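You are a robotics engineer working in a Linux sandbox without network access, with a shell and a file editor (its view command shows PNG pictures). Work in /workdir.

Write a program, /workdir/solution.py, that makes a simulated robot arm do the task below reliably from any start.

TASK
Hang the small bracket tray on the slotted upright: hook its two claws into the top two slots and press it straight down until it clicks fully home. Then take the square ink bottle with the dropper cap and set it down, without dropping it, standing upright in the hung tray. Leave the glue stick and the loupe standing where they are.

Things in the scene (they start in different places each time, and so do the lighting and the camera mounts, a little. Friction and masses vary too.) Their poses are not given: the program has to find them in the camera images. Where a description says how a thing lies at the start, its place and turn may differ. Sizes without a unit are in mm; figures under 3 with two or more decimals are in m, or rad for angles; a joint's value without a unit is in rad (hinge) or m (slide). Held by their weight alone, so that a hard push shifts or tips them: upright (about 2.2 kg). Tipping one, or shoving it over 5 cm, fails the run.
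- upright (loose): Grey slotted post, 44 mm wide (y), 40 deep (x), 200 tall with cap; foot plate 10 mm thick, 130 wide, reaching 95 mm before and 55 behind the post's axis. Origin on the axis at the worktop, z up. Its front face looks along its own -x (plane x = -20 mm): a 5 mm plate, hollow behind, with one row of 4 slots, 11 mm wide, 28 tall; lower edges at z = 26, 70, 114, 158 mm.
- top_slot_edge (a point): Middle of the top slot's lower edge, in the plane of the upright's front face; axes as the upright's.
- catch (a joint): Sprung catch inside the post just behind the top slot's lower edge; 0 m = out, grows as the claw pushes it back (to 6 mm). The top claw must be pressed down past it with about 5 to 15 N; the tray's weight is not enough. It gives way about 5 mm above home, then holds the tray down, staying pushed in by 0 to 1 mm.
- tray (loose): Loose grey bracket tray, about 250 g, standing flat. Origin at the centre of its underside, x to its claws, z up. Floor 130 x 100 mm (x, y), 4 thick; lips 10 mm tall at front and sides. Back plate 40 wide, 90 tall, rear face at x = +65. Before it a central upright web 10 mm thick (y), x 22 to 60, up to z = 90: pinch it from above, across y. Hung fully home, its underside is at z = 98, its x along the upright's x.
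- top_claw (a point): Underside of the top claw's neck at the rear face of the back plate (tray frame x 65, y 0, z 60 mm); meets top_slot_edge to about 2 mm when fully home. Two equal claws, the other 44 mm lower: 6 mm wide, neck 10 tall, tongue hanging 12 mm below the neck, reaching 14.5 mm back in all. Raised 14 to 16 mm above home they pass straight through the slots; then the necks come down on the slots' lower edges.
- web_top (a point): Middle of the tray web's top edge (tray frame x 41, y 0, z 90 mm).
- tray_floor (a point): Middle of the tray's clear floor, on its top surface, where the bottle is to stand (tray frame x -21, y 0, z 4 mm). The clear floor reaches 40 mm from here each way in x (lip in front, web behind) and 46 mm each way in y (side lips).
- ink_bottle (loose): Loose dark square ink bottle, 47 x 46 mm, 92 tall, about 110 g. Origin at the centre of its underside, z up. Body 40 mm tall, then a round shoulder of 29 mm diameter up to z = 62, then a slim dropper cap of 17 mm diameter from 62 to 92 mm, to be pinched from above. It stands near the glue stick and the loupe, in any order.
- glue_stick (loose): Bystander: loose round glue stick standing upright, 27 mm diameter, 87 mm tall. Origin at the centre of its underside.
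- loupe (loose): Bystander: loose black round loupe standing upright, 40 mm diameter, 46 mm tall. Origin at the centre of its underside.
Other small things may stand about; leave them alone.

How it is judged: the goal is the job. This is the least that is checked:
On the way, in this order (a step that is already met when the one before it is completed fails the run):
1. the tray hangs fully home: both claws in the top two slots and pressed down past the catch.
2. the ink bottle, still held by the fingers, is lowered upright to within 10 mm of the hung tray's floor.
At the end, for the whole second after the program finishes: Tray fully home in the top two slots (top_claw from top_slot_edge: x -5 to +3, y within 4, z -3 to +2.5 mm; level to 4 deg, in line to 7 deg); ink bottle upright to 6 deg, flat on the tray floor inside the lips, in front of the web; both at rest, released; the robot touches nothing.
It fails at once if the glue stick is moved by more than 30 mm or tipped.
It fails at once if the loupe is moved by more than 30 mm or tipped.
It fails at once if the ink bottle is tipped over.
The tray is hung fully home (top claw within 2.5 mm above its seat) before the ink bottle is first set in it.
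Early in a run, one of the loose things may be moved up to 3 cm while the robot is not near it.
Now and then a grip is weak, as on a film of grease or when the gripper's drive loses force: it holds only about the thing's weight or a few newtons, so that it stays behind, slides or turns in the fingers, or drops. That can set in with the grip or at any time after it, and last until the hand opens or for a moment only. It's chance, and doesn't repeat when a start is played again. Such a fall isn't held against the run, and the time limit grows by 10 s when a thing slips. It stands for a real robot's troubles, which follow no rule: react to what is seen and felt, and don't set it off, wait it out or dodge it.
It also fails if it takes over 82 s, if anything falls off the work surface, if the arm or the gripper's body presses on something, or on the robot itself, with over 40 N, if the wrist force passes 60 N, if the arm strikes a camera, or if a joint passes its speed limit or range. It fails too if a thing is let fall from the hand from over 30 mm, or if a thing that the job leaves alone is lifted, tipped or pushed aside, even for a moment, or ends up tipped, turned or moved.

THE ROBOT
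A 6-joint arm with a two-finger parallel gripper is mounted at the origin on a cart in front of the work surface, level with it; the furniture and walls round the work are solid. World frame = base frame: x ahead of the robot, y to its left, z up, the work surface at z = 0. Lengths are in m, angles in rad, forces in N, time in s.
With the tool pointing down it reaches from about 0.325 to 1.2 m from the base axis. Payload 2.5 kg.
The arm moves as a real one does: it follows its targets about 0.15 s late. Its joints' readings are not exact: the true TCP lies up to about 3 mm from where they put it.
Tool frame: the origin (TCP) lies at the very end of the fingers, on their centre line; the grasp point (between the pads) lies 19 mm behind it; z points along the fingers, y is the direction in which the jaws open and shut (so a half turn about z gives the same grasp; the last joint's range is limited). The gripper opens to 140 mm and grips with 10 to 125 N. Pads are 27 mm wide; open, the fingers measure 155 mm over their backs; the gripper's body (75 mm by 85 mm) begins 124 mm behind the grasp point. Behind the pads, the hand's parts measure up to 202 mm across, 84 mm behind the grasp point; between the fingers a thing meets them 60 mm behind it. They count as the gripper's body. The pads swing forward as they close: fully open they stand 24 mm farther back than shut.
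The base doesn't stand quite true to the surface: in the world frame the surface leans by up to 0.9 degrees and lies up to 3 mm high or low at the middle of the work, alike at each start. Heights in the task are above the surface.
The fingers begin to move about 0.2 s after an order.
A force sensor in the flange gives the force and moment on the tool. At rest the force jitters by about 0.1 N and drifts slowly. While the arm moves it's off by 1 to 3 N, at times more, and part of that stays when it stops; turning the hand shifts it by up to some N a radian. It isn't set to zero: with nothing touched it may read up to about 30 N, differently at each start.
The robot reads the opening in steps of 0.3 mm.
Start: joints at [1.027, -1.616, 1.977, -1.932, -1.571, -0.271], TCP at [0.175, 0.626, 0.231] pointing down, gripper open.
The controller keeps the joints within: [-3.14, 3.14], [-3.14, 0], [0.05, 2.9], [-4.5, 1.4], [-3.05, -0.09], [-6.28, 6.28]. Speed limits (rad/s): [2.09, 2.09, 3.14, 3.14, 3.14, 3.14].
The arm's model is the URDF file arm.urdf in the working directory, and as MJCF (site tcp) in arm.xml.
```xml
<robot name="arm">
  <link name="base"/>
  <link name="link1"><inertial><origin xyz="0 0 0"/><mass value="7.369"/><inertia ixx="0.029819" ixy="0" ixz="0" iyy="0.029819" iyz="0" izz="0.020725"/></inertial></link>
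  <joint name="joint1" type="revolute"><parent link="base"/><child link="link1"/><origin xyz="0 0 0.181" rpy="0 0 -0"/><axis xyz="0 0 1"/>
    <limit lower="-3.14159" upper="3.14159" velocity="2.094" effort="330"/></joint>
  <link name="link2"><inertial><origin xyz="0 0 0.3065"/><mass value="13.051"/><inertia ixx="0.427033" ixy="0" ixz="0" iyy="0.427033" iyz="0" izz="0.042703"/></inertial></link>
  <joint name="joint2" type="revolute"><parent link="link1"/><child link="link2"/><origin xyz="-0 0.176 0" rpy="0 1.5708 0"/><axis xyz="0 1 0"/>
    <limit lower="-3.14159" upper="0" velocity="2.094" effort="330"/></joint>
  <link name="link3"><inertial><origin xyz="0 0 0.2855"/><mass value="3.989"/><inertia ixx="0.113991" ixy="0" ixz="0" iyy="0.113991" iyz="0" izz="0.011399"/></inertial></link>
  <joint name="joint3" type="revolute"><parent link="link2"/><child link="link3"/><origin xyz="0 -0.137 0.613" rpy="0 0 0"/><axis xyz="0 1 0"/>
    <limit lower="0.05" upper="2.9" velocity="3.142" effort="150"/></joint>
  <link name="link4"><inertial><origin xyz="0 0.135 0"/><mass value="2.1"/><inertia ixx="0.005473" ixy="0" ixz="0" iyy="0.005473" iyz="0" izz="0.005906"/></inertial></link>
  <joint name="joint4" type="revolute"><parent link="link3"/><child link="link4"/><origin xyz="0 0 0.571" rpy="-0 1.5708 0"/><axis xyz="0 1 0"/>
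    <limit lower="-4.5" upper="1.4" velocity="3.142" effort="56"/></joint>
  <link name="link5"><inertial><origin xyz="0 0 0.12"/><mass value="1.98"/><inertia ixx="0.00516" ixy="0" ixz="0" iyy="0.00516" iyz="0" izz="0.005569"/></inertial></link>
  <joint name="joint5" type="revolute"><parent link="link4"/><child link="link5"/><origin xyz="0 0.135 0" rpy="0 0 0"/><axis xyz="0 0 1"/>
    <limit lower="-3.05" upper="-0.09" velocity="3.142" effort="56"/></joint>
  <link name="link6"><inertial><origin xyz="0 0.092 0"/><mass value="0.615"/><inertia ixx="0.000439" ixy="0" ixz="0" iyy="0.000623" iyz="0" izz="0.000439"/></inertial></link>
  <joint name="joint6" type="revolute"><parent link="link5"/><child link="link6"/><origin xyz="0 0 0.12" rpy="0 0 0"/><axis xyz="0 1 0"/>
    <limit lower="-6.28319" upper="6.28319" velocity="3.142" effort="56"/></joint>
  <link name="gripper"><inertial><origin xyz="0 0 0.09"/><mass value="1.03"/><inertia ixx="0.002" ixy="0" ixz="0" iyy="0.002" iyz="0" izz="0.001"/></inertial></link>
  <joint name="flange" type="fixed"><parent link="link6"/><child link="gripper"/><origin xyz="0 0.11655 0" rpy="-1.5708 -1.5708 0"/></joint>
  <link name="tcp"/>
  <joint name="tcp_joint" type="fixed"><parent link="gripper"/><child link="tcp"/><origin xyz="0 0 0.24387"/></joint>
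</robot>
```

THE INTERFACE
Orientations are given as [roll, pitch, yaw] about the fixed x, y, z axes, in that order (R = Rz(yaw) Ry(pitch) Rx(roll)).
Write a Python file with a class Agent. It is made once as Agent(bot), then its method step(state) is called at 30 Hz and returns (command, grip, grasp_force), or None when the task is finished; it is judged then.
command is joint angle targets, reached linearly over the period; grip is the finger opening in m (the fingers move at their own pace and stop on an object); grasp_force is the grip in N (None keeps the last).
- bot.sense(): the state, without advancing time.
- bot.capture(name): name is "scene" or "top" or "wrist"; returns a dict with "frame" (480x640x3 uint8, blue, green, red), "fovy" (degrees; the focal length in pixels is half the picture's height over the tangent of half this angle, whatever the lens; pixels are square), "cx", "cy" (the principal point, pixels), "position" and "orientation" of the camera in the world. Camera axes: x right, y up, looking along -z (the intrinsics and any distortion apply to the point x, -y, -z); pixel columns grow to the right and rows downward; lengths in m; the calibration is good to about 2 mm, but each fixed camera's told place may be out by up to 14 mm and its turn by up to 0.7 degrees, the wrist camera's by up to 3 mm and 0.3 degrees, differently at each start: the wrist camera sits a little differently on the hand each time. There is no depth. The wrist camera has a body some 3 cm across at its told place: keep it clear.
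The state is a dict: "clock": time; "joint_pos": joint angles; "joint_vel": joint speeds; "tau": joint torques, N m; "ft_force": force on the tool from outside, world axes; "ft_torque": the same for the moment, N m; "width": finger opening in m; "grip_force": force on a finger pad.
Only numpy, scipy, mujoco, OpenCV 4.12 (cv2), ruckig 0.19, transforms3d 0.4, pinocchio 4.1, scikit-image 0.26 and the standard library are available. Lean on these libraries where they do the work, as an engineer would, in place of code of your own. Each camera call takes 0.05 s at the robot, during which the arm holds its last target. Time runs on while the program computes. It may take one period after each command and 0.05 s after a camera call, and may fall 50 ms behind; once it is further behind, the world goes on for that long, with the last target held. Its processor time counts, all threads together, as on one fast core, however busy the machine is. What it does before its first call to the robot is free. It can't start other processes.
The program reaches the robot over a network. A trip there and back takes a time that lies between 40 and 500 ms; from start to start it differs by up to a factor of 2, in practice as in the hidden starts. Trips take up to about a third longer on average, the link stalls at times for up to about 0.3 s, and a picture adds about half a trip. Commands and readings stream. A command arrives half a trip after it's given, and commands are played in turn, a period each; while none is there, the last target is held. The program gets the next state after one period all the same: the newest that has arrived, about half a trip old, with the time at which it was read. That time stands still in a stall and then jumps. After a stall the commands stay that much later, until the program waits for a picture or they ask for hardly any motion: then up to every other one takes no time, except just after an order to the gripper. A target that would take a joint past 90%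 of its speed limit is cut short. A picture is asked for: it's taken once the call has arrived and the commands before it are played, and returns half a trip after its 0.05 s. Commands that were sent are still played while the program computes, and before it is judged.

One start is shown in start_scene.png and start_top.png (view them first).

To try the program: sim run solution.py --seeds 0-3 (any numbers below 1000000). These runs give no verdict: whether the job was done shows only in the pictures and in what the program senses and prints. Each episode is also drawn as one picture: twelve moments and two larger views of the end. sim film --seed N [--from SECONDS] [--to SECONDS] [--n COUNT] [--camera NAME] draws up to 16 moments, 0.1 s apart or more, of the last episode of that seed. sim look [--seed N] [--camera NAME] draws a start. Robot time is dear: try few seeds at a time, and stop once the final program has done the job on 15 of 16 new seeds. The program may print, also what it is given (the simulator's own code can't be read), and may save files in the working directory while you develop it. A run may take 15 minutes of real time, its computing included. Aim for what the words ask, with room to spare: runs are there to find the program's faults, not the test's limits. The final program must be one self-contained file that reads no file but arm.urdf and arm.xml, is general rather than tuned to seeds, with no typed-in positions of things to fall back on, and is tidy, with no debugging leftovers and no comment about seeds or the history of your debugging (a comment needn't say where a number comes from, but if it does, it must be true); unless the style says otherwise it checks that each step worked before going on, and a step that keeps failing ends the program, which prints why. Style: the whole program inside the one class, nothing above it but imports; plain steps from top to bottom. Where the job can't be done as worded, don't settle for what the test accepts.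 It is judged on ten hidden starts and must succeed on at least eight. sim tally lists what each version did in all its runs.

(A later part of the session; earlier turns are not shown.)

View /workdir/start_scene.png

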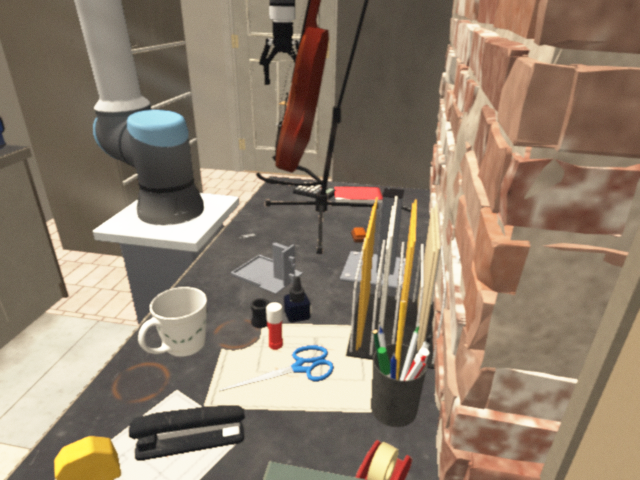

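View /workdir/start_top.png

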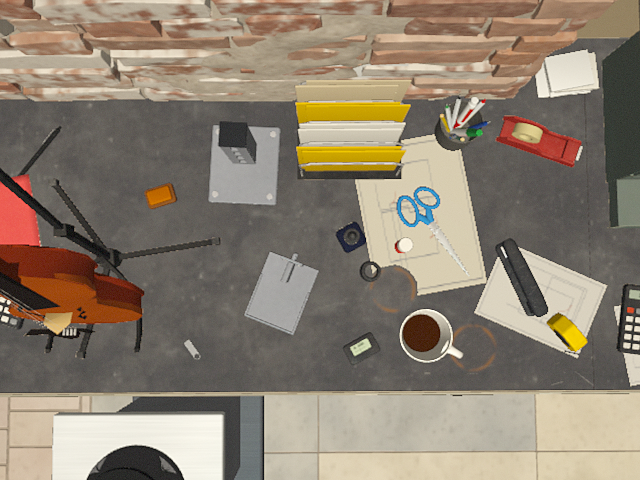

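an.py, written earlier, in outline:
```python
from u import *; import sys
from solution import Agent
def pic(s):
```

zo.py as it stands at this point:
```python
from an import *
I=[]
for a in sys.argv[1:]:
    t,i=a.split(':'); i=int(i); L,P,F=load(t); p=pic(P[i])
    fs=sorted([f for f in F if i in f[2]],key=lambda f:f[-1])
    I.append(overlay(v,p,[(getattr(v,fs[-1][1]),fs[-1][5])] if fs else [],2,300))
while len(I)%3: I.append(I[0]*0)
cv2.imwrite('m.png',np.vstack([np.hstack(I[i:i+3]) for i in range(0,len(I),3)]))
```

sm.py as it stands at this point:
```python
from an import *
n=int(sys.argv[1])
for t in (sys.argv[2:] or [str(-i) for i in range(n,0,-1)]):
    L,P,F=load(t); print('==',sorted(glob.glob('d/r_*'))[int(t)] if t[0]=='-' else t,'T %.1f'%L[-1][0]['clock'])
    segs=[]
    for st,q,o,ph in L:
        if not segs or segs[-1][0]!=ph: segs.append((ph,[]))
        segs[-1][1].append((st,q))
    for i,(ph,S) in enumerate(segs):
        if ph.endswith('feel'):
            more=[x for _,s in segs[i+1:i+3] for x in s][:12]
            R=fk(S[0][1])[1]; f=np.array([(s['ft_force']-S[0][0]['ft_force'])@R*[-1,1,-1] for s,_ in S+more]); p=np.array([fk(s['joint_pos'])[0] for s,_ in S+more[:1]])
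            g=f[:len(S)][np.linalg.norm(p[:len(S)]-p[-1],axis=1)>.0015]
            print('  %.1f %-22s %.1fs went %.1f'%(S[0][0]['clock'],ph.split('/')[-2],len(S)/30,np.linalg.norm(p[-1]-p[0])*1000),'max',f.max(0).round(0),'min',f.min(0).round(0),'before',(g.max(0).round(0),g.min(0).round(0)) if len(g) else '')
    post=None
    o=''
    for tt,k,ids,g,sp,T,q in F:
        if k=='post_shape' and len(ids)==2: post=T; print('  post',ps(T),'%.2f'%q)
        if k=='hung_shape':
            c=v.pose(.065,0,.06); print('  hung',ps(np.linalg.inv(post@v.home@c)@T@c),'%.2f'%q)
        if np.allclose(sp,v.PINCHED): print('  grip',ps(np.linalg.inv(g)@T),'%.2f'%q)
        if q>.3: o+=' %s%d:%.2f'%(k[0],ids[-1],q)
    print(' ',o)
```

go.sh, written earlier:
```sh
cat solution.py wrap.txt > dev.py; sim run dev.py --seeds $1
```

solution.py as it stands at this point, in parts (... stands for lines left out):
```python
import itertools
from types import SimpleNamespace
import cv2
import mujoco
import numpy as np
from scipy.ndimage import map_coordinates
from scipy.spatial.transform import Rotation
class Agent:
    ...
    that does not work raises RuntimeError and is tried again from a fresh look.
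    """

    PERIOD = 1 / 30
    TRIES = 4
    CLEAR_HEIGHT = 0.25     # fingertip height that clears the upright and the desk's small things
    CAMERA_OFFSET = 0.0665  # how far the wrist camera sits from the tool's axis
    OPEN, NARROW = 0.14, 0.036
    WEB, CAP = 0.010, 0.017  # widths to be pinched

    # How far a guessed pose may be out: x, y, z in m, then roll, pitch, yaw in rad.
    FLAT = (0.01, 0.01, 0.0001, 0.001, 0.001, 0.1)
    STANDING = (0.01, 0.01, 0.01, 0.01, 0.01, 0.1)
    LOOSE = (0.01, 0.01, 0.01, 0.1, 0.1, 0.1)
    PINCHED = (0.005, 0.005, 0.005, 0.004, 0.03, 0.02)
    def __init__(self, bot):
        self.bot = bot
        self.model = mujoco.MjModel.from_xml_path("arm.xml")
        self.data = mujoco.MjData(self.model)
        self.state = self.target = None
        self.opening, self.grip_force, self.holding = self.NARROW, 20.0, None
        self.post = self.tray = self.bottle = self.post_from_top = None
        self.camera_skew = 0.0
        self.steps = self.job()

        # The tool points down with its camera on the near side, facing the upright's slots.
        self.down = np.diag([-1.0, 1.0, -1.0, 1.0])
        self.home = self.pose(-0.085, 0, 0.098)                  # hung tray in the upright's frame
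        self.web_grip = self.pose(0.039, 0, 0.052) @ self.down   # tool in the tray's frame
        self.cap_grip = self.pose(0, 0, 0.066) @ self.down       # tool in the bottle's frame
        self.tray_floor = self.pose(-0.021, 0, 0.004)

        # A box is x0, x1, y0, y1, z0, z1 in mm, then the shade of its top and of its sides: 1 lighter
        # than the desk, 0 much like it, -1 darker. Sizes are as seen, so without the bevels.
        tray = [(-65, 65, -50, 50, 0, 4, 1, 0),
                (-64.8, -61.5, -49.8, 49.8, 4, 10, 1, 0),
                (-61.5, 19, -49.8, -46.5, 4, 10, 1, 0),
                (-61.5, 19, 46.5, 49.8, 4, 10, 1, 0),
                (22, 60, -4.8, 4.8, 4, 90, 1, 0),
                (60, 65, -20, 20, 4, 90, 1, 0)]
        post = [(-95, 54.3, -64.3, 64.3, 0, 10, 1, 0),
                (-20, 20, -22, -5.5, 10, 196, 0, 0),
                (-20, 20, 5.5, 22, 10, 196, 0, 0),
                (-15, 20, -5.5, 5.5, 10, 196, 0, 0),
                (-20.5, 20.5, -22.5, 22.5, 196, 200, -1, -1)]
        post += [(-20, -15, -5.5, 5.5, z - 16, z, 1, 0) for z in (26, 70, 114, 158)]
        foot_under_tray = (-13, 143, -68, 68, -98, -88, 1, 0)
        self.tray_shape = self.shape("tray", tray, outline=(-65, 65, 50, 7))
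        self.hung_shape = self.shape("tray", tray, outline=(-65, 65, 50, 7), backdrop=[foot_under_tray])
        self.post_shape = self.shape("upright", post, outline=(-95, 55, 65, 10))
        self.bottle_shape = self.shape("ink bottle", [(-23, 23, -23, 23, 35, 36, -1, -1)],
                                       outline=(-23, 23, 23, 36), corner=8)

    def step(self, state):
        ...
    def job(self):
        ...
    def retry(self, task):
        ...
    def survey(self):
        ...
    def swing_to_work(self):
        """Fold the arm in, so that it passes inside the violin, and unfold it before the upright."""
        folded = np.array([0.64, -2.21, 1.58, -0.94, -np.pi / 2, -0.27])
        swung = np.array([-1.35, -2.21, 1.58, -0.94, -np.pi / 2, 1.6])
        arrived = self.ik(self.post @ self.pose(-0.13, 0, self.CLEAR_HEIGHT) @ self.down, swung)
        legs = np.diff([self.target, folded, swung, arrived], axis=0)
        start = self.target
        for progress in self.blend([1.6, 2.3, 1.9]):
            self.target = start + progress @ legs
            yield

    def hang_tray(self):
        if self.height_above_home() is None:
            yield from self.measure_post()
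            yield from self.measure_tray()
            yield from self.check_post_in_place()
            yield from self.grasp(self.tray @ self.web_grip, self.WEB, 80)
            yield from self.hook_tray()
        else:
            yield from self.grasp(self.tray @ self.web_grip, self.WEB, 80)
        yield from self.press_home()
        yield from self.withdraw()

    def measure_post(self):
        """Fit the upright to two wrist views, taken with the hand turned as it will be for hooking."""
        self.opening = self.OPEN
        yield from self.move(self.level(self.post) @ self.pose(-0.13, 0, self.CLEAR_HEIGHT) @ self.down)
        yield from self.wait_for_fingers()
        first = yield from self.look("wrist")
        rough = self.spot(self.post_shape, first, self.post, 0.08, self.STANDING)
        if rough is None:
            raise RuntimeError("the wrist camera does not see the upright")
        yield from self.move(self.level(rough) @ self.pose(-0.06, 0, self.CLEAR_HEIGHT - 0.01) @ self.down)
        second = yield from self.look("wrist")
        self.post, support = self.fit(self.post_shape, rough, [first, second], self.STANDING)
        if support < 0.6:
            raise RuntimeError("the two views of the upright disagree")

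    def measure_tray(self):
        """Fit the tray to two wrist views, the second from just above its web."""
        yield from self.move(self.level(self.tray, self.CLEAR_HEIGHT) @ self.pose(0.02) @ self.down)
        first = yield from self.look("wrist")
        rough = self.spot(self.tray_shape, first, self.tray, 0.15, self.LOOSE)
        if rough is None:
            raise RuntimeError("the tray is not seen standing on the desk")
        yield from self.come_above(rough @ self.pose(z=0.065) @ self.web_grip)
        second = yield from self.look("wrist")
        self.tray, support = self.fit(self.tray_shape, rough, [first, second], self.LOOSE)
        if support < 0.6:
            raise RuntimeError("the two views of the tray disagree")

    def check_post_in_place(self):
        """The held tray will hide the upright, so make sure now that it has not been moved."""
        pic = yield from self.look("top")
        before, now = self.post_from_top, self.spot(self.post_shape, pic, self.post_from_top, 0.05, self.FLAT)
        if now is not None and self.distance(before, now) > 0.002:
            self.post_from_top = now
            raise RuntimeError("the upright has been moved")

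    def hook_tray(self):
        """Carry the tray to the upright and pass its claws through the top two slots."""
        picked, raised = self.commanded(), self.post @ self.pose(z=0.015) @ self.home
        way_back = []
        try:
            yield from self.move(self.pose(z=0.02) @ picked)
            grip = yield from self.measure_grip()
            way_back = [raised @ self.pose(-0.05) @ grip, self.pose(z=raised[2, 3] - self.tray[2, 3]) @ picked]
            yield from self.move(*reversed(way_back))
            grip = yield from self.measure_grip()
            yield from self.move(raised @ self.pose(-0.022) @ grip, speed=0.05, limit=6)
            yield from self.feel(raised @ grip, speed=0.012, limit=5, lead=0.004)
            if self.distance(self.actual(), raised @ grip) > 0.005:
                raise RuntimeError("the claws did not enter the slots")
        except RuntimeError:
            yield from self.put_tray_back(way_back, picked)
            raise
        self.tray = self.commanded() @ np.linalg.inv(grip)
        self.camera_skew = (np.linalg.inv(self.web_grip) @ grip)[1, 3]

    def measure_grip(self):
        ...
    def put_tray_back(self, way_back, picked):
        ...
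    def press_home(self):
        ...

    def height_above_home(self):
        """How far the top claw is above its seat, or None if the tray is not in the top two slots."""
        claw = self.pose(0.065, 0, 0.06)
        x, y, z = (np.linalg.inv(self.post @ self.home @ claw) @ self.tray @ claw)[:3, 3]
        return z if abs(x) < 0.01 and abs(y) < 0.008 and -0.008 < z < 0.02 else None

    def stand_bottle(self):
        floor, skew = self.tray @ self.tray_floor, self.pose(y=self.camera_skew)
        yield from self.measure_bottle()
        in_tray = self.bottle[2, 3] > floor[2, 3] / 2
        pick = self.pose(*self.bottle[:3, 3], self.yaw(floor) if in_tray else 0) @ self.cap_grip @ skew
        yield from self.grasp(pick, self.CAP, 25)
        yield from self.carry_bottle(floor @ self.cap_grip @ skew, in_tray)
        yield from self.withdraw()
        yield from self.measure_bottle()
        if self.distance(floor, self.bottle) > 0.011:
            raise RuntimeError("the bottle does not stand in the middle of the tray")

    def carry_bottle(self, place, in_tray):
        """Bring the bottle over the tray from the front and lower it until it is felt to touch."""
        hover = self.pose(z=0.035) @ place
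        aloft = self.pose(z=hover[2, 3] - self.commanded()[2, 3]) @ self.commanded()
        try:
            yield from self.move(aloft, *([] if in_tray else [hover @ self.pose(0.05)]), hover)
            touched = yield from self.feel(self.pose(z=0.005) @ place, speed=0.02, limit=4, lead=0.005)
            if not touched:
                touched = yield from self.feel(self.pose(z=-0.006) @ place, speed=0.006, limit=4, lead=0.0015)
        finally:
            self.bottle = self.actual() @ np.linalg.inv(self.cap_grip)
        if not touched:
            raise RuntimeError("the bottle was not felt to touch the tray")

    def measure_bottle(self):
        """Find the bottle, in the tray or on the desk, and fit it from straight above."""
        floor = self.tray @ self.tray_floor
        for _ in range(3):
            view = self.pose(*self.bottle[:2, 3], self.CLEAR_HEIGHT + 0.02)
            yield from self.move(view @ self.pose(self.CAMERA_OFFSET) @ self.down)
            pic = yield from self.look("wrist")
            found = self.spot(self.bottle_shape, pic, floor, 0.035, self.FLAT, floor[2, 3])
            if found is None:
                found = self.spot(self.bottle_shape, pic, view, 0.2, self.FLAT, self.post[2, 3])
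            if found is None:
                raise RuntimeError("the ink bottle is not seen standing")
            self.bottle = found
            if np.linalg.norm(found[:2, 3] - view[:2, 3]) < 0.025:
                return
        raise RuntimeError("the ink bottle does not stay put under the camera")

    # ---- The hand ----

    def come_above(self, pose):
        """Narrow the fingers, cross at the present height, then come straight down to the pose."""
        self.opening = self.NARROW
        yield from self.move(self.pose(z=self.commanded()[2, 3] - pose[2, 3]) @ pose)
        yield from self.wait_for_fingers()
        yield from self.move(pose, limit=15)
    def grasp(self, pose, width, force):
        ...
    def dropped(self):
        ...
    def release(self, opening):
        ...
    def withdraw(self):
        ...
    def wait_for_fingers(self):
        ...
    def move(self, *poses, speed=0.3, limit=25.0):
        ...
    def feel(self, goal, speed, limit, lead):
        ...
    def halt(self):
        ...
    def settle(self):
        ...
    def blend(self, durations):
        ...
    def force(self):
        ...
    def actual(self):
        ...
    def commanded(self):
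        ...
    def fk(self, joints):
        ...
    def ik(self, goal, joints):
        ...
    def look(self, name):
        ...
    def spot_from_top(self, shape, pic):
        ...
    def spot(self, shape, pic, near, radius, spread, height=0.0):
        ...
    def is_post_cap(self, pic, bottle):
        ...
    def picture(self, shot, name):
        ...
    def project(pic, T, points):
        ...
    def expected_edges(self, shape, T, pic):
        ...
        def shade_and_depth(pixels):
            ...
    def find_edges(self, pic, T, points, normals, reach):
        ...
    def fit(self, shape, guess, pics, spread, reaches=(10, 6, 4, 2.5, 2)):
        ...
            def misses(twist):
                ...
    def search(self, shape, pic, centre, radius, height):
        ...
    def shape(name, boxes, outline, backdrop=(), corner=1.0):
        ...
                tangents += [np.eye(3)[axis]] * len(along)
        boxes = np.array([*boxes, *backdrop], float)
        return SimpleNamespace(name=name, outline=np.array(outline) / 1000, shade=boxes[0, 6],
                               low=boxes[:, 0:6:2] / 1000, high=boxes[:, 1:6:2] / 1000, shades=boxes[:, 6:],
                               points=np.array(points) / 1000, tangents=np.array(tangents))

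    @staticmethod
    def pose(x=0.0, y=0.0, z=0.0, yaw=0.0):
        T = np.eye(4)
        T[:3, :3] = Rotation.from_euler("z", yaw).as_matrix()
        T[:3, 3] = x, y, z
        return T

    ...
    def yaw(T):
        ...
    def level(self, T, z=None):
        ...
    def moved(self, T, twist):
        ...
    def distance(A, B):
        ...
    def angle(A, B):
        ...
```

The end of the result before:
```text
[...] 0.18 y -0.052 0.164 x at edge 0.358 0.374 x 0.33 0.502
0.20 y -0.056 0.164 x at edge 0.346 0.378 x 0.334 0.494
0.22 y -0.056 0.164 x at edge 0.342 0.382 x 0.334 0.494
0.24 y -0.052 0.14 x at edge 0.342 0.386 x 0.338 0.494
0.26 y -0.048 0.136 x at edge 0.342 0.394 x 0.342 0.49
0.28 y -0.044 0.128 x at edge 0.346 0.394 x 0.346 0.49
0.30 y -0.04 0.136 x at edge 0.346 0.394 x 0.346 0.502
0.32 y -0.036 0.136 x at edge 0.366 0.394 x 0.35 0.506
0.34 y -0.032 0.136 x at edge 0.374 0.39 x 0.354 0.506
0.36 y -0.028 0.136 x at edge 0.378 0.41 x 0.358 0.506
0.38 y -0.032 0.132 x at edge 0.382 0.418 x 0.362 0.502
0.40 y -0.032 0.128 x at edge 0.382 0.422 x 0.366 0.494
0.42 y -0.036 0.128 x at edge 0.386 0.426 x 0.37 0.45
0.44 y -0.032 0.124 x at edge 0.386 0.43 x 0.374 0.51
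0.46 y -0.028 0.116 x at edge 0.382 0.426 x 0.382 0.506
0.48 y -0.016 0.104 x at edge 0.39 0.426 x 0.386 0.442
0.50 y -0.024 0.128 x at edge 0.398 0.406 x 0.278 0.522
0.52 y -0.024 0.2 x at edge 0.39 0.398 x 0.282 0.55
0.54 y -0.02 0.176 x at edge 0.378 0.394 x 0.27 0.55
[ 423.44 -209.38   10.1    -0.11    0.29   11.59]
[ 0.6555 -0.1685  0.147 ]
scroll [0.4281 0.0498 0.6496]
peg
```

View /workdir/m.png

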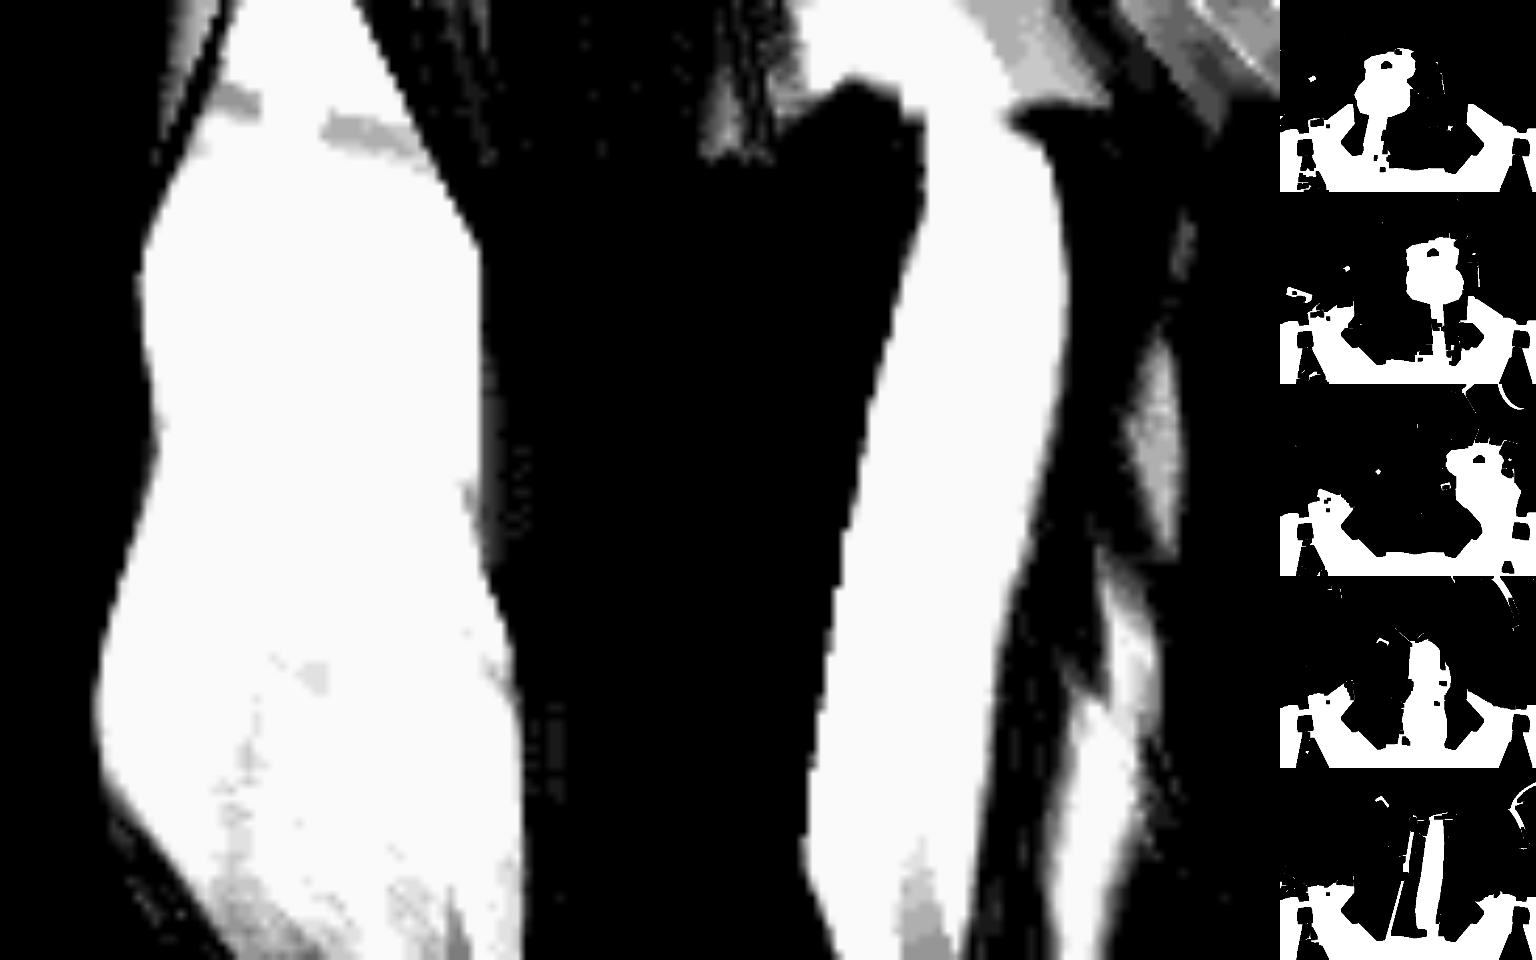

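```bash
cd /workdir; cat > t7.py <<'E'
from an import *
L=pickle.load(open(sorted(glob.glob('d/p1*'))[-1],'rb')); c=L[5]
fk(c['st']['joint_pos']); o=dd.xpos[5].copy(); R=dd.xmat[5].reshape(3,3).copy(); u=R[:,2]; n=np.array([-u[1],u[0],0])
# plan view in link5 axes at the wrist's height, 0.4 mm per pixel
a,b=np.meshgrid(np.arange(-.15,.25,.0005),np.arange(.15,-.25,-.0005)); P=o+a[...,None]*u+b[...,None]*n
im=cv2.remap(c['frame'],proj(c,P.reshape(-1,3)).reshape(*a.shape,2).astype(np.float32),None,cv2.INTER_CUBIC)
for k in range(0,800,100): cv2.line(im,(k,0),(k,800),(0,255,0),1); cv2.line(im,(0,k),(800,k),(0,255,0),1)
cv2.circle(im,(300,300),4,(0,0,255),-1);cv2.circle(im,(540,300),4,(0,0,255),-1)
cv2.imwrite('m.png',im)
L=pickle.load(open(sorted(glob.glob('d/p2*'))[-1],'rb'))
ps_=[pic(L[i]) for i in (4,5)]; T=v.spot(v.tray_shape,ps_[0],v.pose(.43,-.23),.1,v.FLAT,-.004); print(ps(T)); print(ps(v.fit(v.tray_shape,T,ps_,v.STANDING)[0]))
E
python3 t7.py
```

View /workdir/m.png

View /workdir/pics/part_0_9.png

```text
[ 423.92 -211.15   -4.     -0.      0.     11.38]
[ 424.55 -211.35   -3.16   -0.53    0.56   11.04]
```

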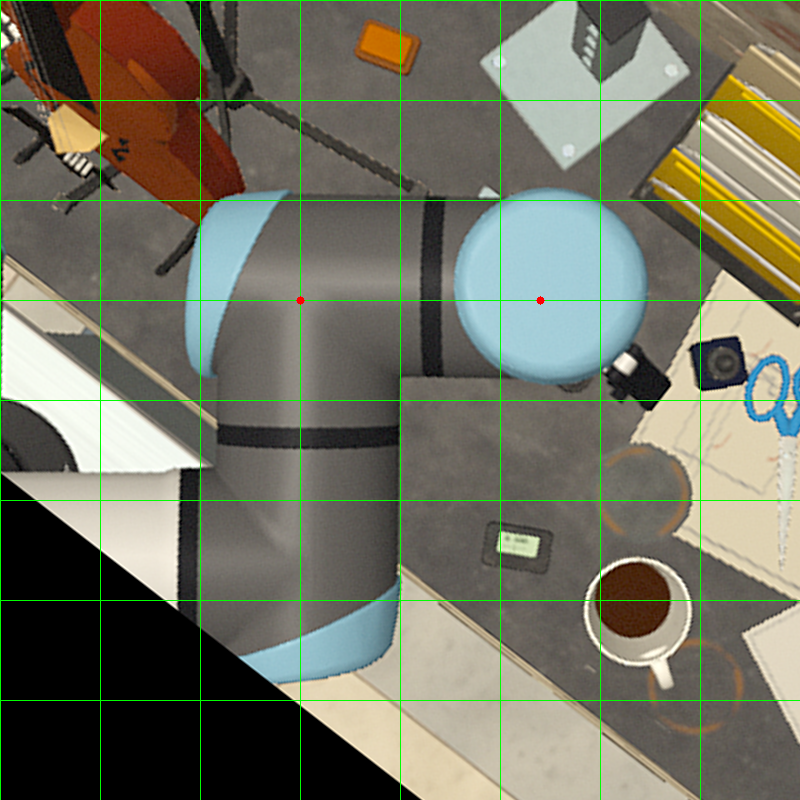

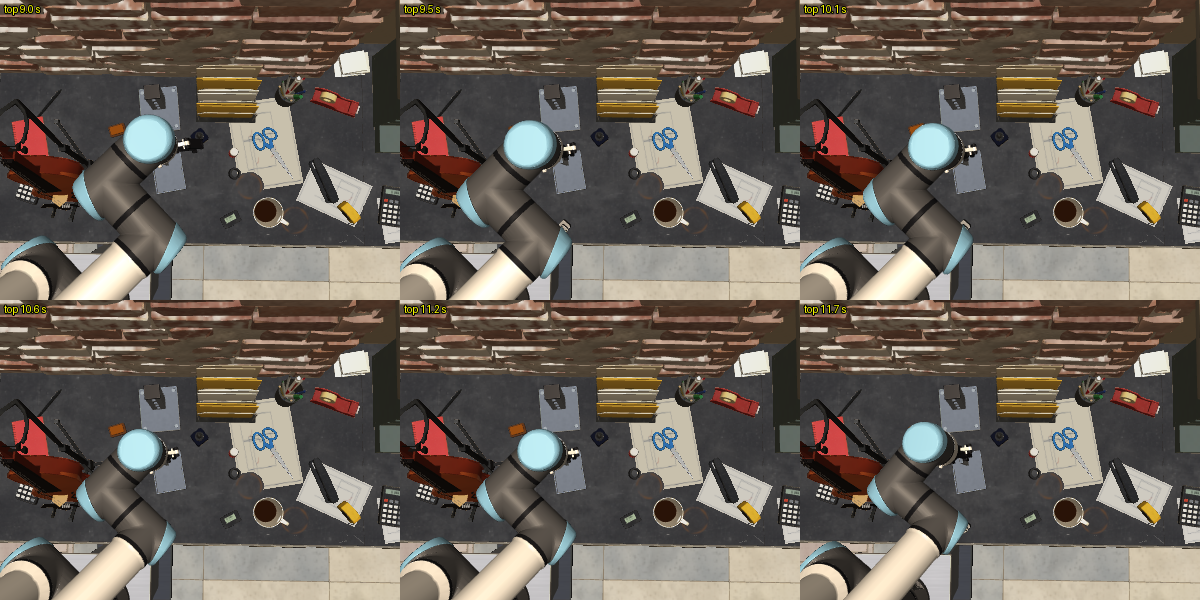

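```bash
cd /workdir; sed -i 's/if r is None or len(s.L)%450==0: s.dump()/if r is None or (len(s.F)!=s.ph and st["clock"]>9): s.ph=len(s.F); s.dump()/' wrap.txt; sh go.sh 9; python3 an.py -1 pf; python3 zo.py -1:2 -1:3 -1:4
```

View /workdir/m.png

```text
seed 9: stopped at 11.80 s: the arm or the gripper's body pressed on something with over 40 N (arm wrist1 on violin_on_stand_c2) (11.8 s, 0.53 s of it while the program computed)
  peaks (forces smoothed over 0.04 s; joint_speed as a share of its limit): {'wrist_N': 6.55, 'joint_speed': 0.77}
seed 9 drawn, picture: /workdir/pics/film_18_9.png
1 run
0.00 survey/look [175.1 625.9 231.2] w 140.1 [-6.4 -4.3 -9. ]
0.18  [175.2 626.  231.2] w 140.1 [-6.5 -4.5 -9.1]
5.31 hang_tray/measure_post/move [ 530.3 -191.3  259. ] w 35.9 [-10.4   1.7 -11.7]
5.38 hang_tray/measure_post/wait_for_fingers [ 532.5 -188.1  254.3] w 35.9 [-10.8   1.6 -10.3]
6.04 hang_tray/measure_post/look [ 535.  -185.1  250. ] w 139.5 [-11.3   1.1  -9. ]
6.27 hang_tray/measure_post/move [ 535.  -185.2  250. ] w 140.1 [-11.4   1.1  -9.4]
6.86 hang_tray/measure_post/look/settle [ 575.  -181.3  240.3] w 140.1 [-10.6   1.   -9.8]
7.17 hang_tray/measure_post/look [ 591.2 -179.5  236.1] w 140.1 [-11.3   1.2  -9.7]
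7.38 hang_tray/measure_tray/move [ 591.5 -179.5  236.1] w 140.1 [-11.    1.1 -10. ]
8.28 hang_tray/measure_tray/look/settle [ 482.8 -220.3  248.7] w 140.1 [-12.1   0.5  -9.3]
8.62 hang_tray/measure_tray/look [ 469.1 -225.   250. ] w 140.1 [-11.7   1.5  -9.2]
8.84 hang_tray/measure_tray/come_above/move [ 468.9 -225.1  250. ] w 140.1 [-11.4   1.8  -9.6]
9.25 hang_tray/measure_tray/come_above/wait_for_fingers [ 464.9 -214.4  250. ] w 115.5 [-11.9   0.3 -10. ]
9.58 hang_tray/measure_tray/come_above/move [ 459.9 -201.1  250.1] w 36.5 [-11.8   0.5  -9.5]
10.47 hang_tray/measure_tray/look/settle [ 459.7 -200.9  133.4] w 35.9 [-12.2   1.1 -11.4]
10.82 hang_tray/measure_tray/look [ 459.7 -200.9  119.5] w 35.9 [-11.6   1.2  -9. ]
11.04 hang_tray/check_post_in_place/look [ 459.8 -200.9  119.4] w 35.9 [-11.8   1.3  -9.3]
11.27 hang_tray/grasp/move [ 459.8 -200.9  119.4] w 35.9 [-12.2   1.2  -9.3]
0.2 post_shape [0] [ 664.35 -172.2    -0.     -0.02   -0.      5.71] 0.94
0.2 tray_shape [0] [ 449.3  -228.93    0.     -0.     -0.     11.13] 0.91
0.2 bottle_shape [0] [ 549.56 -308.91    0.      0.     -0.    -50.68] 1.00
6.3 post_shape [1] [ 651.19 -172.88   -3.94   -0.43    0.22    6.29] 0.96
7.4 post_shape [1, 2] [ 651.4  -173.05   -4.03   -0.45    0.16    6.25] 0.94
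8.8 tray_shape [3] [ 422.32 -211.64    2.37   -1.59   -0.09   11.16] 0.72
11.0 tray_shape [3, 4] [ 422.49 -212.07    5.57   -7.12    3.95   11.17] 0.99
11.3 post_shape [5] [ 664.3  -172.21    0.     -0.02   -0.      5.76] 0.90
```

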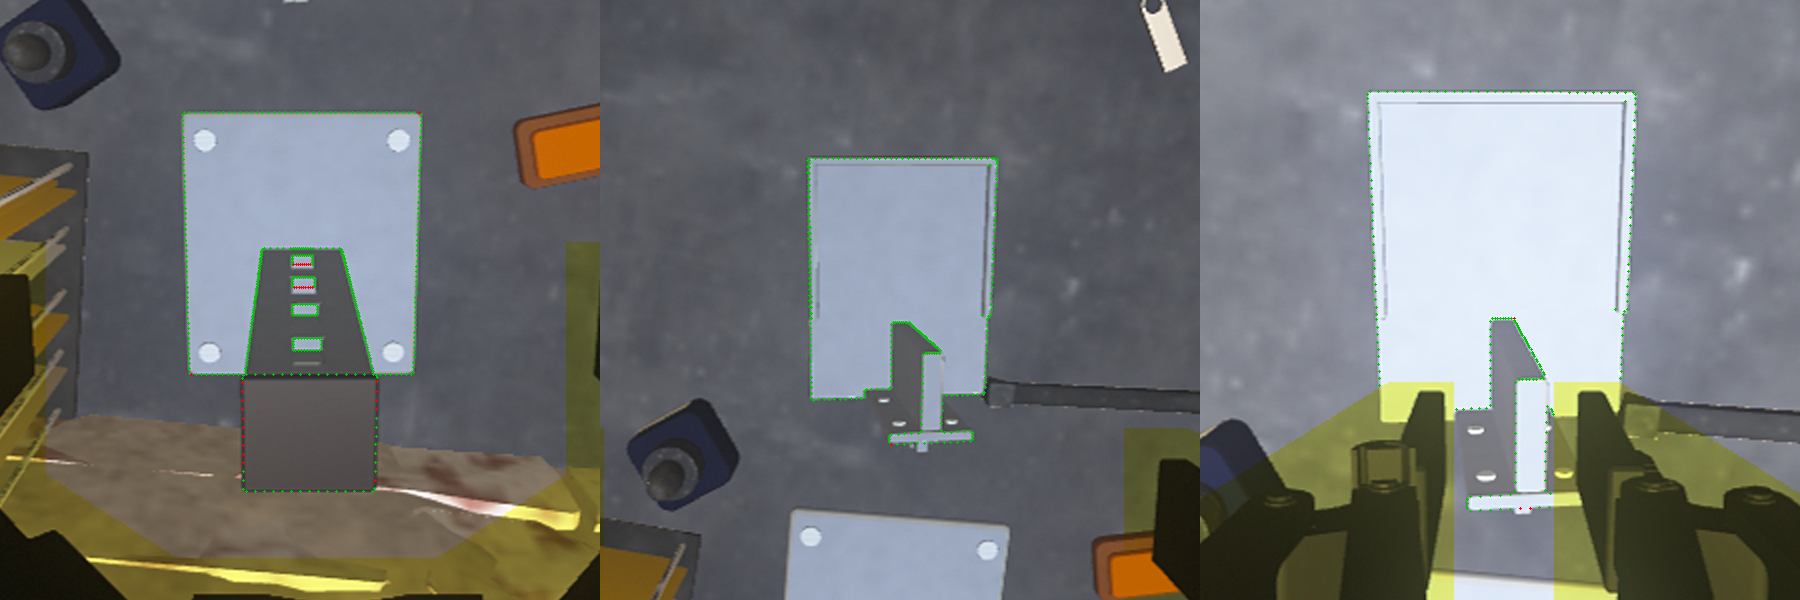

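```bash
cd /workdir; cat > cl.py <<'E'
from an import *
from scipy.spatial import cKDTree, ConvexHull
V=np.load('violin.npy'); z=V[:,2]
V=V[(z>.15)&(z<.505)&(abs(V[:,0]-(.362+(z-.2)*.2))<.028)&(abs(V[:,1]-.05)<np.interp(z,[.15,.2,.44,.48,.505],[.09,.11,.09,.065,.03]))]
neck=np.array([[.40+(h-.5)*.25+dx,.05+dy,h] for h in np.arange(.5,.76,.005) for dx in (-.015,.02) for dy in ((-.02,.02) if h<.66 else (-.05,.05))])
tree=cKDTree(np.r_[V,neck])
a=np.arange(24)*np.pi/12
cyl=np.array([(r*np.cos(t),r*np.sin(t),h) for t in a for h,r in [(-.055,.02),(-.052,.04)]+[(h,.047) for h in np.arange(-.04,.13,.01)]])
def clear(q):
    fk(q); return tree.query(dd.xpos[5]+cyl@dd.xmat[5].reshape(3,3).T)[0].min()*1000
q0=np.array([-.9,-1.85,2.04,-1.76,-1.57,2.2])
if __name__=='__main__':
  for f in sorted(glob.glob('d/r_*')):
    L,P,F=load(f[4:-4]); c=[(clear(s['joint_pos']),s['clock'],ph) for s,q,o,ph in L[::3]]; print(f,'%.0f %.1f %s'%min(c))
  if len(sys.argv)>1:
    T=v.pose(.4225,-.212,.0056); T[:3,:3]=Rot.from_euler('xyz',[-7.12,3.95,11.17],degrees=True).as_matrix()
    print('crash',[clear(v.ik(T@v.pose(z=z)@v.web_grip,q0)).round() for z in (.045,.03,0)])
    for z in (.05,.11,.16,.2,.25):
        print('z',z,'x:',np.arange(.38,.6,.03))
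        for y in (-.12,-.14,-.16,-.18,-.2,-.22,-.24): print('  ',y,[int(clear(v.ik(v.pose(x,y,z)@v.down,q0))) for x in np.arange(.38,.6,.03)])
E
python3 cl.py 1
```

```text
d/r_21431778.pkl 36 40.2 stand_bottle/release/wait_for_fingers
d/r_21447211.pkl 20 36.2 stand_bottle/withdraw/release/wait_for_fingers
d/r_21447227.pkl 10 47.4 stand_bottle/withdraw/release/wait_for_fingers
d/r_21447229.pkl 63 39.6 stand_bottle/withdraw/release/wait_for_fingers
d/r_21447252.pkl 52 36.0 stand_bottle/withdraw/release/wait_for_fingers
d/r_21466932.pkl 35 46.8 stand_bottle/withdraw/release/wait_for_fingers
d/r_21466961.pkl 40 35.9 stand_bottle/withdraw/release/wait_for_fingers
d/r_21466962.pkl 31 38.8 stand_bottle/withdraw/release/wait_for_fingers
d/r_21466975.pkl 34 36.8 stand_bottle/withdraw/release/wait_for_fingers
d/r_21473157.pkl 34 36.6 stand_bottle/withdraw/release/wait_for_fingers
d/r_21473272.pkl 31 18.9 hang_tray/hook_tray/move
d/r_21474292.pkl 8 54.5 stand_bottle/withdraw/release/wait_for_fingers
d/r_21498462.pkl 26 11.0 hang_tray/check_post_in_place/look
crash [np.float64(2.0), np.float64(1.0), np.float64(1.0)]
z 0.05 x: [0.38 0.41 0.44 0.47 0.5  0.53 0.56 0.59]
   -0.12 [18, 3, 1, 1, 1, 0, 0, 7]
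   -0.14 [29, 14, 1, 1, 1, 0, 1, 18]
   -0.16 [40, 24, 9, 2, 1, 1, 7, 31]
   -0.18 [49, 34, 20, 7, 7, 10, 22, 43]
   -0.2 [58, 43, 29, 24, 23, 27, 39, 56]
   -0.22 [66, 51, 41, 39, 39, 44, 55, 71]
   -0.24 [74, 63, 57, 55, 55, 62, 72, 87]
z 0.11 x: [0.38 0.41 0.44 0.47 0.5  0.53 0.56 0.59]
   -0.12 [25, 9, 1, 1, 1, 0, 0, 7]
   -0.14 [37, 21, 7, 1, 1, 1, 1, 19]
   -0.16 [47, 31, 17, 4, 1, 5, 9, 31]
   -0.18 [57, 41, 27, 14, 13, 18, 23, 43]
   -0.2 [66, 51, 36, 28, 27, 35, 40, 56]
   -0.22 [73, 59, 48, 44, 44, 50, 56, 71]
   -0.24 [81, 70, 63, 59, 62, 66, 73, 87]
z 0.16 x: [0.38 0.41 0.44 0.47 0.5  0.53 0.56 0.59]
   -0.12 [46, 33, 21, 11, 3, 3, 7, 19]
   -0.14 [57, 42, 30, 20, 11, 13, 18, 30]
   -0.16 [66, 52, 39, 28, 23, 27, 31, 43]
   -0.18 [74, 61, 48, 37, 37, 40, 46, 57]
   -0.2 [81, 68, 56, 50, 51, 54, 61, 72]
   -0.22 [88, 75, 66, 63, 65, 69, 76, 86]
   -0.24 [95, 85, 79, 78, 79, 84, 91, 102]
z 0.2 x: [0.38 0.41 0.44 0.47 0.5  0.53 0.56 0.59]
   -0.12 [70, 59, 46, 34, 24, 26, 30, 39]
   -0.14 [79, 67, 57, 45, 39, 42, 45, 55]
   -0.16 [87, 74, 64, 56, 51, 54, 58, 67]
   -0.18 [94, 82, 71, 63, 62, 65, 69, 78]
   -0.2 [101, 89, 79, 73, 74, 77, 82, 91]
   -0.22 [107, 96, 88, 85, 87, 90, 95, 105]
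   -0.24 [114, 106, 100, 99, 101, 104, 109, 119]
z 0.25 x: [0.38 0.41 0.44 0.47 0.5  0.53 0.56 0.59]
   -0.12 [81, 65, 52, 40, 30, 21, 23, 22]
   -0.14 [92, 77, 62, 50, 40, 31, 33, 36]
   -0.16 [102, 87, 73, 60, 49, 43, 47, 49]
   -0.18 [110, 96, 83, 70, 59, 57, 61, 64]
   -0.2 [118, 105, 91, 79, 72, 72, 76, 79]
   -0.22 [127, 113, 100, 91, 87, 87, 92, 95]
   -0.24 [134, 122, 112, 105, 103, 103, 107, 111]
```

```bash
cd /workdir; python3 - <<'E'
s=open('solution.py').read()
def R(a,b,n=1):
    global s
    assert s.count(a)>=1,a
    s=s.replace(a,b)
R('''    OPEN, NARROW = 0.14, 0.036
''','''    GAP = (0.50, -0.20)     # where a load passes the file sorter while the wrist passes the violin
    OPEN, NARROW = 0.14, 0.036
''')
R('''        self.web_grip = self.pose(0.039, 0, 0.052) @ self.down   # tool in the tray's frame
        self.cap_grip = self.pose(0, 0, 0.066) @ self.down       # tool in the bottle's frame
''','''        self.web_grip = self.pose(0.039, 0, 0.06) @ self.down    # tool in the tray's frame
        self.cap_grip = self.pose(z=0.072, pitch=-0.2) @ self.down  # tool in the bottle's frame, leaning back
''')
R('''    def pose(x=0.0, y=0.0, z=0.0, yaw=0.0):''','''    def pose(x=0.0, y=0.0, z=0.0, yaw=0.0, pitch=0.0):''')
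R('Rotation.from_euler("z", yaw)','Rotation.from_euler("ZY", (yaw, pitch))')
R("self.ik(self.post @ self.pose(-0.13, 0, self.CLEAR_HEIGHT) @ self.down, swung)","self.ik(self.post_view(self.post, 0.13), swung)")
R("self.move(self.level(self.post) @ self.pose(-0.13, 0, self.CLEAR_HEIGHT) @ self.down)","self.move(self.post_view(self.post, 0.13))")
R("self.move(self.level(rough) @ self.pose(-0.06, 0, self.CLEAR_HEIGHT - 0.01) @ self.down)","self.move(self.post_view(rough, 0.06))")
R('''    def measure_tray(self):''','''    def post_view(self, post, distance):
        """A tool pose above and before the upright, not so far left that the wrist nears the violin."""
        view = self.level(post, self.CLEAR_HEIGHT - 0.005) @ self.pose(-distance) @ self.down
        view[1, 3] = min(view[1, 3], self.GAP[1] + 0.04)
        return view

    def measure_tray(self):''')
R("self.come_above(rough @ self.pose(z=0.065) @ self.web_grip)","self.come_above(self.pose(z=0.058) @ self.web_grasp(rough))")
R("self.grasp(self.tray @ self.web_grip, self.WEB, 80)","self.grasp(self.web_grasp(self.tray), self.WEB, 80)")
R('''    def check_post_in_place(self):''','''    def web_grasp(self, tray):
        """The tool pose for pinching the web. Sideways tilt is left out: the pads will right the tray."""
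        yaw, pitch, _ = Rotation.from_matrix(tray[:3, :3]).as_euler("ZYX")
        return self.pose(*(tray @ self.web_grip)[:3, 3], yaw, pitch) @ self.down

    def check_post_in_place(self):''')
R('''            way_back = [raised @ self.pose(-0.05) @ grip, self.pose(z=raised[2, 3] - self.tray[2, 3]) @ picked]
            yield from self.move(*reversed(way_back))
            grip = yield from self.measure_grip()
            yield from self.move(raised @ self.pose(-0.022) @ grip, speed=0.05, limit=6)
            yield from self.feel(raised @ grip, speed=0.012, limit=5, lead=0.004)
''','''            route = self.route(raised @ self.pose(-0.033) @ grip)
            way_back = route[::-1]
            yield from self.move(*route)
            grip = yield from self.measure_grip()
            yield from self.move(raised @ self.pose(-0.028) @ grip, speed=0.05, limit=6)
            yield from self.feel(raised @ grip, speed=0.014, limit=5, lead=0.004)
''')
a=s.index("    def stand_bottle"); b=s.index("    def measure_bottle")
s=s[:a]+'''    def stand_bottle(self):
        floor = self.tray @ self.tray_floor
        aside = 0.6  # with the hand turned so far, its lean takes the wrist away from the violin
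        yield from self.measure_bottle()
        x, y, z = self.bottle[:3, 3]
        in_tray = z > floor[2, 3] / 2
        yield from self.grasp(self.pose(x, y + self.camera_skew, z, aside if in_tray else 0) @ self.cap_grip,
                              self.CAP, 25)
        yield from self.carry_bottle(self.pose(*floor[:3, 3], aside) @ self.cap_grip, in_tray)
        yield from self.withdraw()
        yield from self.measure_bottle()
        if self.distance(floor, self.bottle) > 0.011:
            raise RuntimeError("the bottle does not stand in the middle of the tray")

    def carry_bottle(self, place, in_tray):
        """Bring the bottle over the tray and lower it until it is felt to touch."""
        hover = self.pose(z=0.035) @ place
        route = self.route(hover)
        try:
            yield from self.move(*([route[0], hover] if in_tray else route))
            touched = yield from self.feel(self.pose(z=0.004) @ place, speed=0.02, limit=4, lead=0.005)
            if not touched:
                touched = yield from self.feel(self.pose(z=-0.01) @ place, speed=0.006, limit=4, lead=0.0015)
        finally:
            self.bottle = self.actual() @ np.linalg.inv(self.cap_grip)
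        if not touched:
            raise RuntimeError("the bottle was not felt to touch the tray")

'''+s[b:]
R("found = self.spot(self.bottle_shape, pic, view, 0.2, self.FLAT, self.post[2, 3])","found = self.spot(self.bottle_shape, pic, view, 0.2, self.FLAT, self.desk_height(view))")
R('''    # ---- The hand ----
''','''    def desk_height(self, T):
        """The desk's height below T, from the plane that the upright stands on."""
        normal = self.post[:3, 2]
        return self.post[2, 3] - normal[:2] @ (T[:2, 3] - self.post[:2, 3]) / normal[2]

    def route(self, goal):
        """The way for a load: straight up to the goal's height, through the gap, then to the goal."""
        aloft, gap = self.commanded(), goal.copy()
        aloft[2, 3] = goal[2, 3]
        gap[:2, 3] = min(self.GAP[0], goal[0, 3] - 0.01), self.GAP[1]
        return [aloft, gap, goal]

    # ---- The hand ----
''')
open('solution.py','w').write(s)
E
python3 -c "
from cl import *
import itertools
for x,y,w in itertools.product((.59,.62,.68),(-.135,-.16,-.2),(-.25,.2)):
    P=v.pose(x,y,-.004,w); H=P@v.home; r=v.pose(z=.015)@H@v.pose(-.033)@v.web_grip
    Ts=[v.post_view(P,.13),v.post_view(P,.06),r,H@v.web_grip,v.pose(*(H@v.tray_floor)[:3,3],.6)@v.cap_grip,v.pose(*(H@v.tray_floor)[:2,3],.27)@v.pose(.0665)@v.down]
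    print(x,y,w,[int(clear(v.ik(T,q0))) for T in Ts])
print(v.cap_grip)
"; sh go.sh 9; sh go.sh 11;  python3 sm.py 2
```

```text
0.59 -0.135 -0.25 [64, 46, 6, 1, 38, 4]
0.59 -0.135 0.2 [65, 46, 24, 14, 59, 33]
0.59 -0.16 -0.25 [64, 46, 19, 18, 49, 17]
0.59 -0.16 0.2 [77, 54, 40, 32, 70, 54]
0.59 -0.2 -0.25 [68, 64, 44, 45, 66, 48]
0.59 -0.2 0.2 [99, 83, 68, 61, 96, 87]
0.62 -0.135 -0.25 [54, 50, 8, 9, 24, 6]
0.62 -0.135 0.2 [54, 50, 27, 22, 48, 37]
0.62 -0.16 -0.25 [54, 50, 21, 25, 36, 20]
0.62 -0.16 0.2 [67, 57, 44, 39, 64, 56]
0.62 -0.2 -0.25 [57, 67, 47, 54, 59, 51]
0.62 -0.2 0.2 [94, 87, 72, 69, 93, 89]
0.68 -0.135 -0.25 [48, 62, 30, 55, 14, 38]
0.68 -0.135 0.2 [49, 61, 48, 64, 48, 65]
0.68 -0.16 -0.25 [48, 62, 43, 67, 32, 52]
0.68 -0.16 0.2 [67, 70, 65, 78, 66, 82]
0.68 -0.2 -0.25 [54, 80, 68, 90, 61, 78]
0.68 -0.2 0.2 [98, 100, 93, 103, 98, 113]
[[-0.9801  0.      0.1987  0.    ]
 [ 0.      1.      0.      0.    ]
 [-0.1987  0.     -0.9801  0.072 ]
 [ 0.      0.      0.      1.    ]]
seed 9: stopped at 13.58 s: the force at the wrist passed 60 N (13.58 s, 0.47 s of it while the program computed)
  peaks (forces smoothed over 0.04 s; joint_speed as a share of its limit): {'wrist_N': 60.28, 'joint_speed': 0.77}
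seed 9 drawn, picture: /workdir/pics/film_19_9.png
1 run
seed 11: ran (58.84 s, 0.45 s of it while the program computed)
  peaks (forces smoothed over 0.04 s; joint_speed as a share of its limit): {'wrist_N': 28.78, 'joint_speed': 0.77}
  printed:
    17.0 s, hang_tray: it slipped out of the fingers.
    Done: the tray hangs home and the ink bottle stands in it.
    tag 21516098
seed 11 drawn, picture: /workdir/pics/film_20_11.png
1 run
== d/r_21513299.pkl T 11.2
  post [ 651.28 -173.09   -3.76   -0.46    0.14    6.23] 0.93
   p0:0.94 t0:0.91 b0:1.00 p1:0.95 p2:0.93 t3:0.72 t4:0.99 p5:0.88
== d/r_21516098.pkl T 57.4
  32.9 hook_tray              2.5s went 26.1 max [0. 1. 2.] min [-6. -1. -1.] before (array([0., 1., 1.]), array([-1., -1., -0.]))
  35.8 press_home             3.0s went 14.0 max [ 6.  2. 30.] min [-12.  -1.  -0.] before (array([5., 1., 6.]), array([-1., -1., -0.]))
  50.5 carry_bottle           2.2s went 30.6 max [1. 1. 1.] min [-1. -1. -1.] before (array([1., 1., 1.]), array([-1., -1., -1.]))
  52.8 carry_bottle           1.8s went 7.6 max [ 2.  3. 12.] min [-0. -0. -1.] before (array([1., 1., 1.]), array([-0., -0., -0.]))
  post [ 670.38 -176.55   -6.74    0.06   -0.26  -13.21] 0.96
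  grip [-0.41  1.43  0.    0.22 -0.08 -0.14] 0.96
  post [ 670.44 -176.69   -6.77    0.03   -0.25  -13.22] 0.96
  grip [-0.43  1.51 -0.37  0.23  0.13 -0.15] 0.96
  grip [-0.36  1.48  0.05  0.21  0.07 -0.11] 0.96
  hung [-1.47 -0.37  0.22 -0.06 -1.16 -0.16] 0.89
  hung [-1.51 -0.38  0.39 -0.06 -1.2  -0.17] 0.91
   p0:0.99 t0:0.81 b0:0.93 p1:0.95 p2:0.96 t3:1.00 t4:0.99 p5:0.99 t6:0.96 p7:0.95 p8:0.96 t9:1.00 t10:0.95 p11:0.99 t12:0.96 t13:0.96 h14:0.89 h14:0.91 b15:0.95 b16:1.00
```

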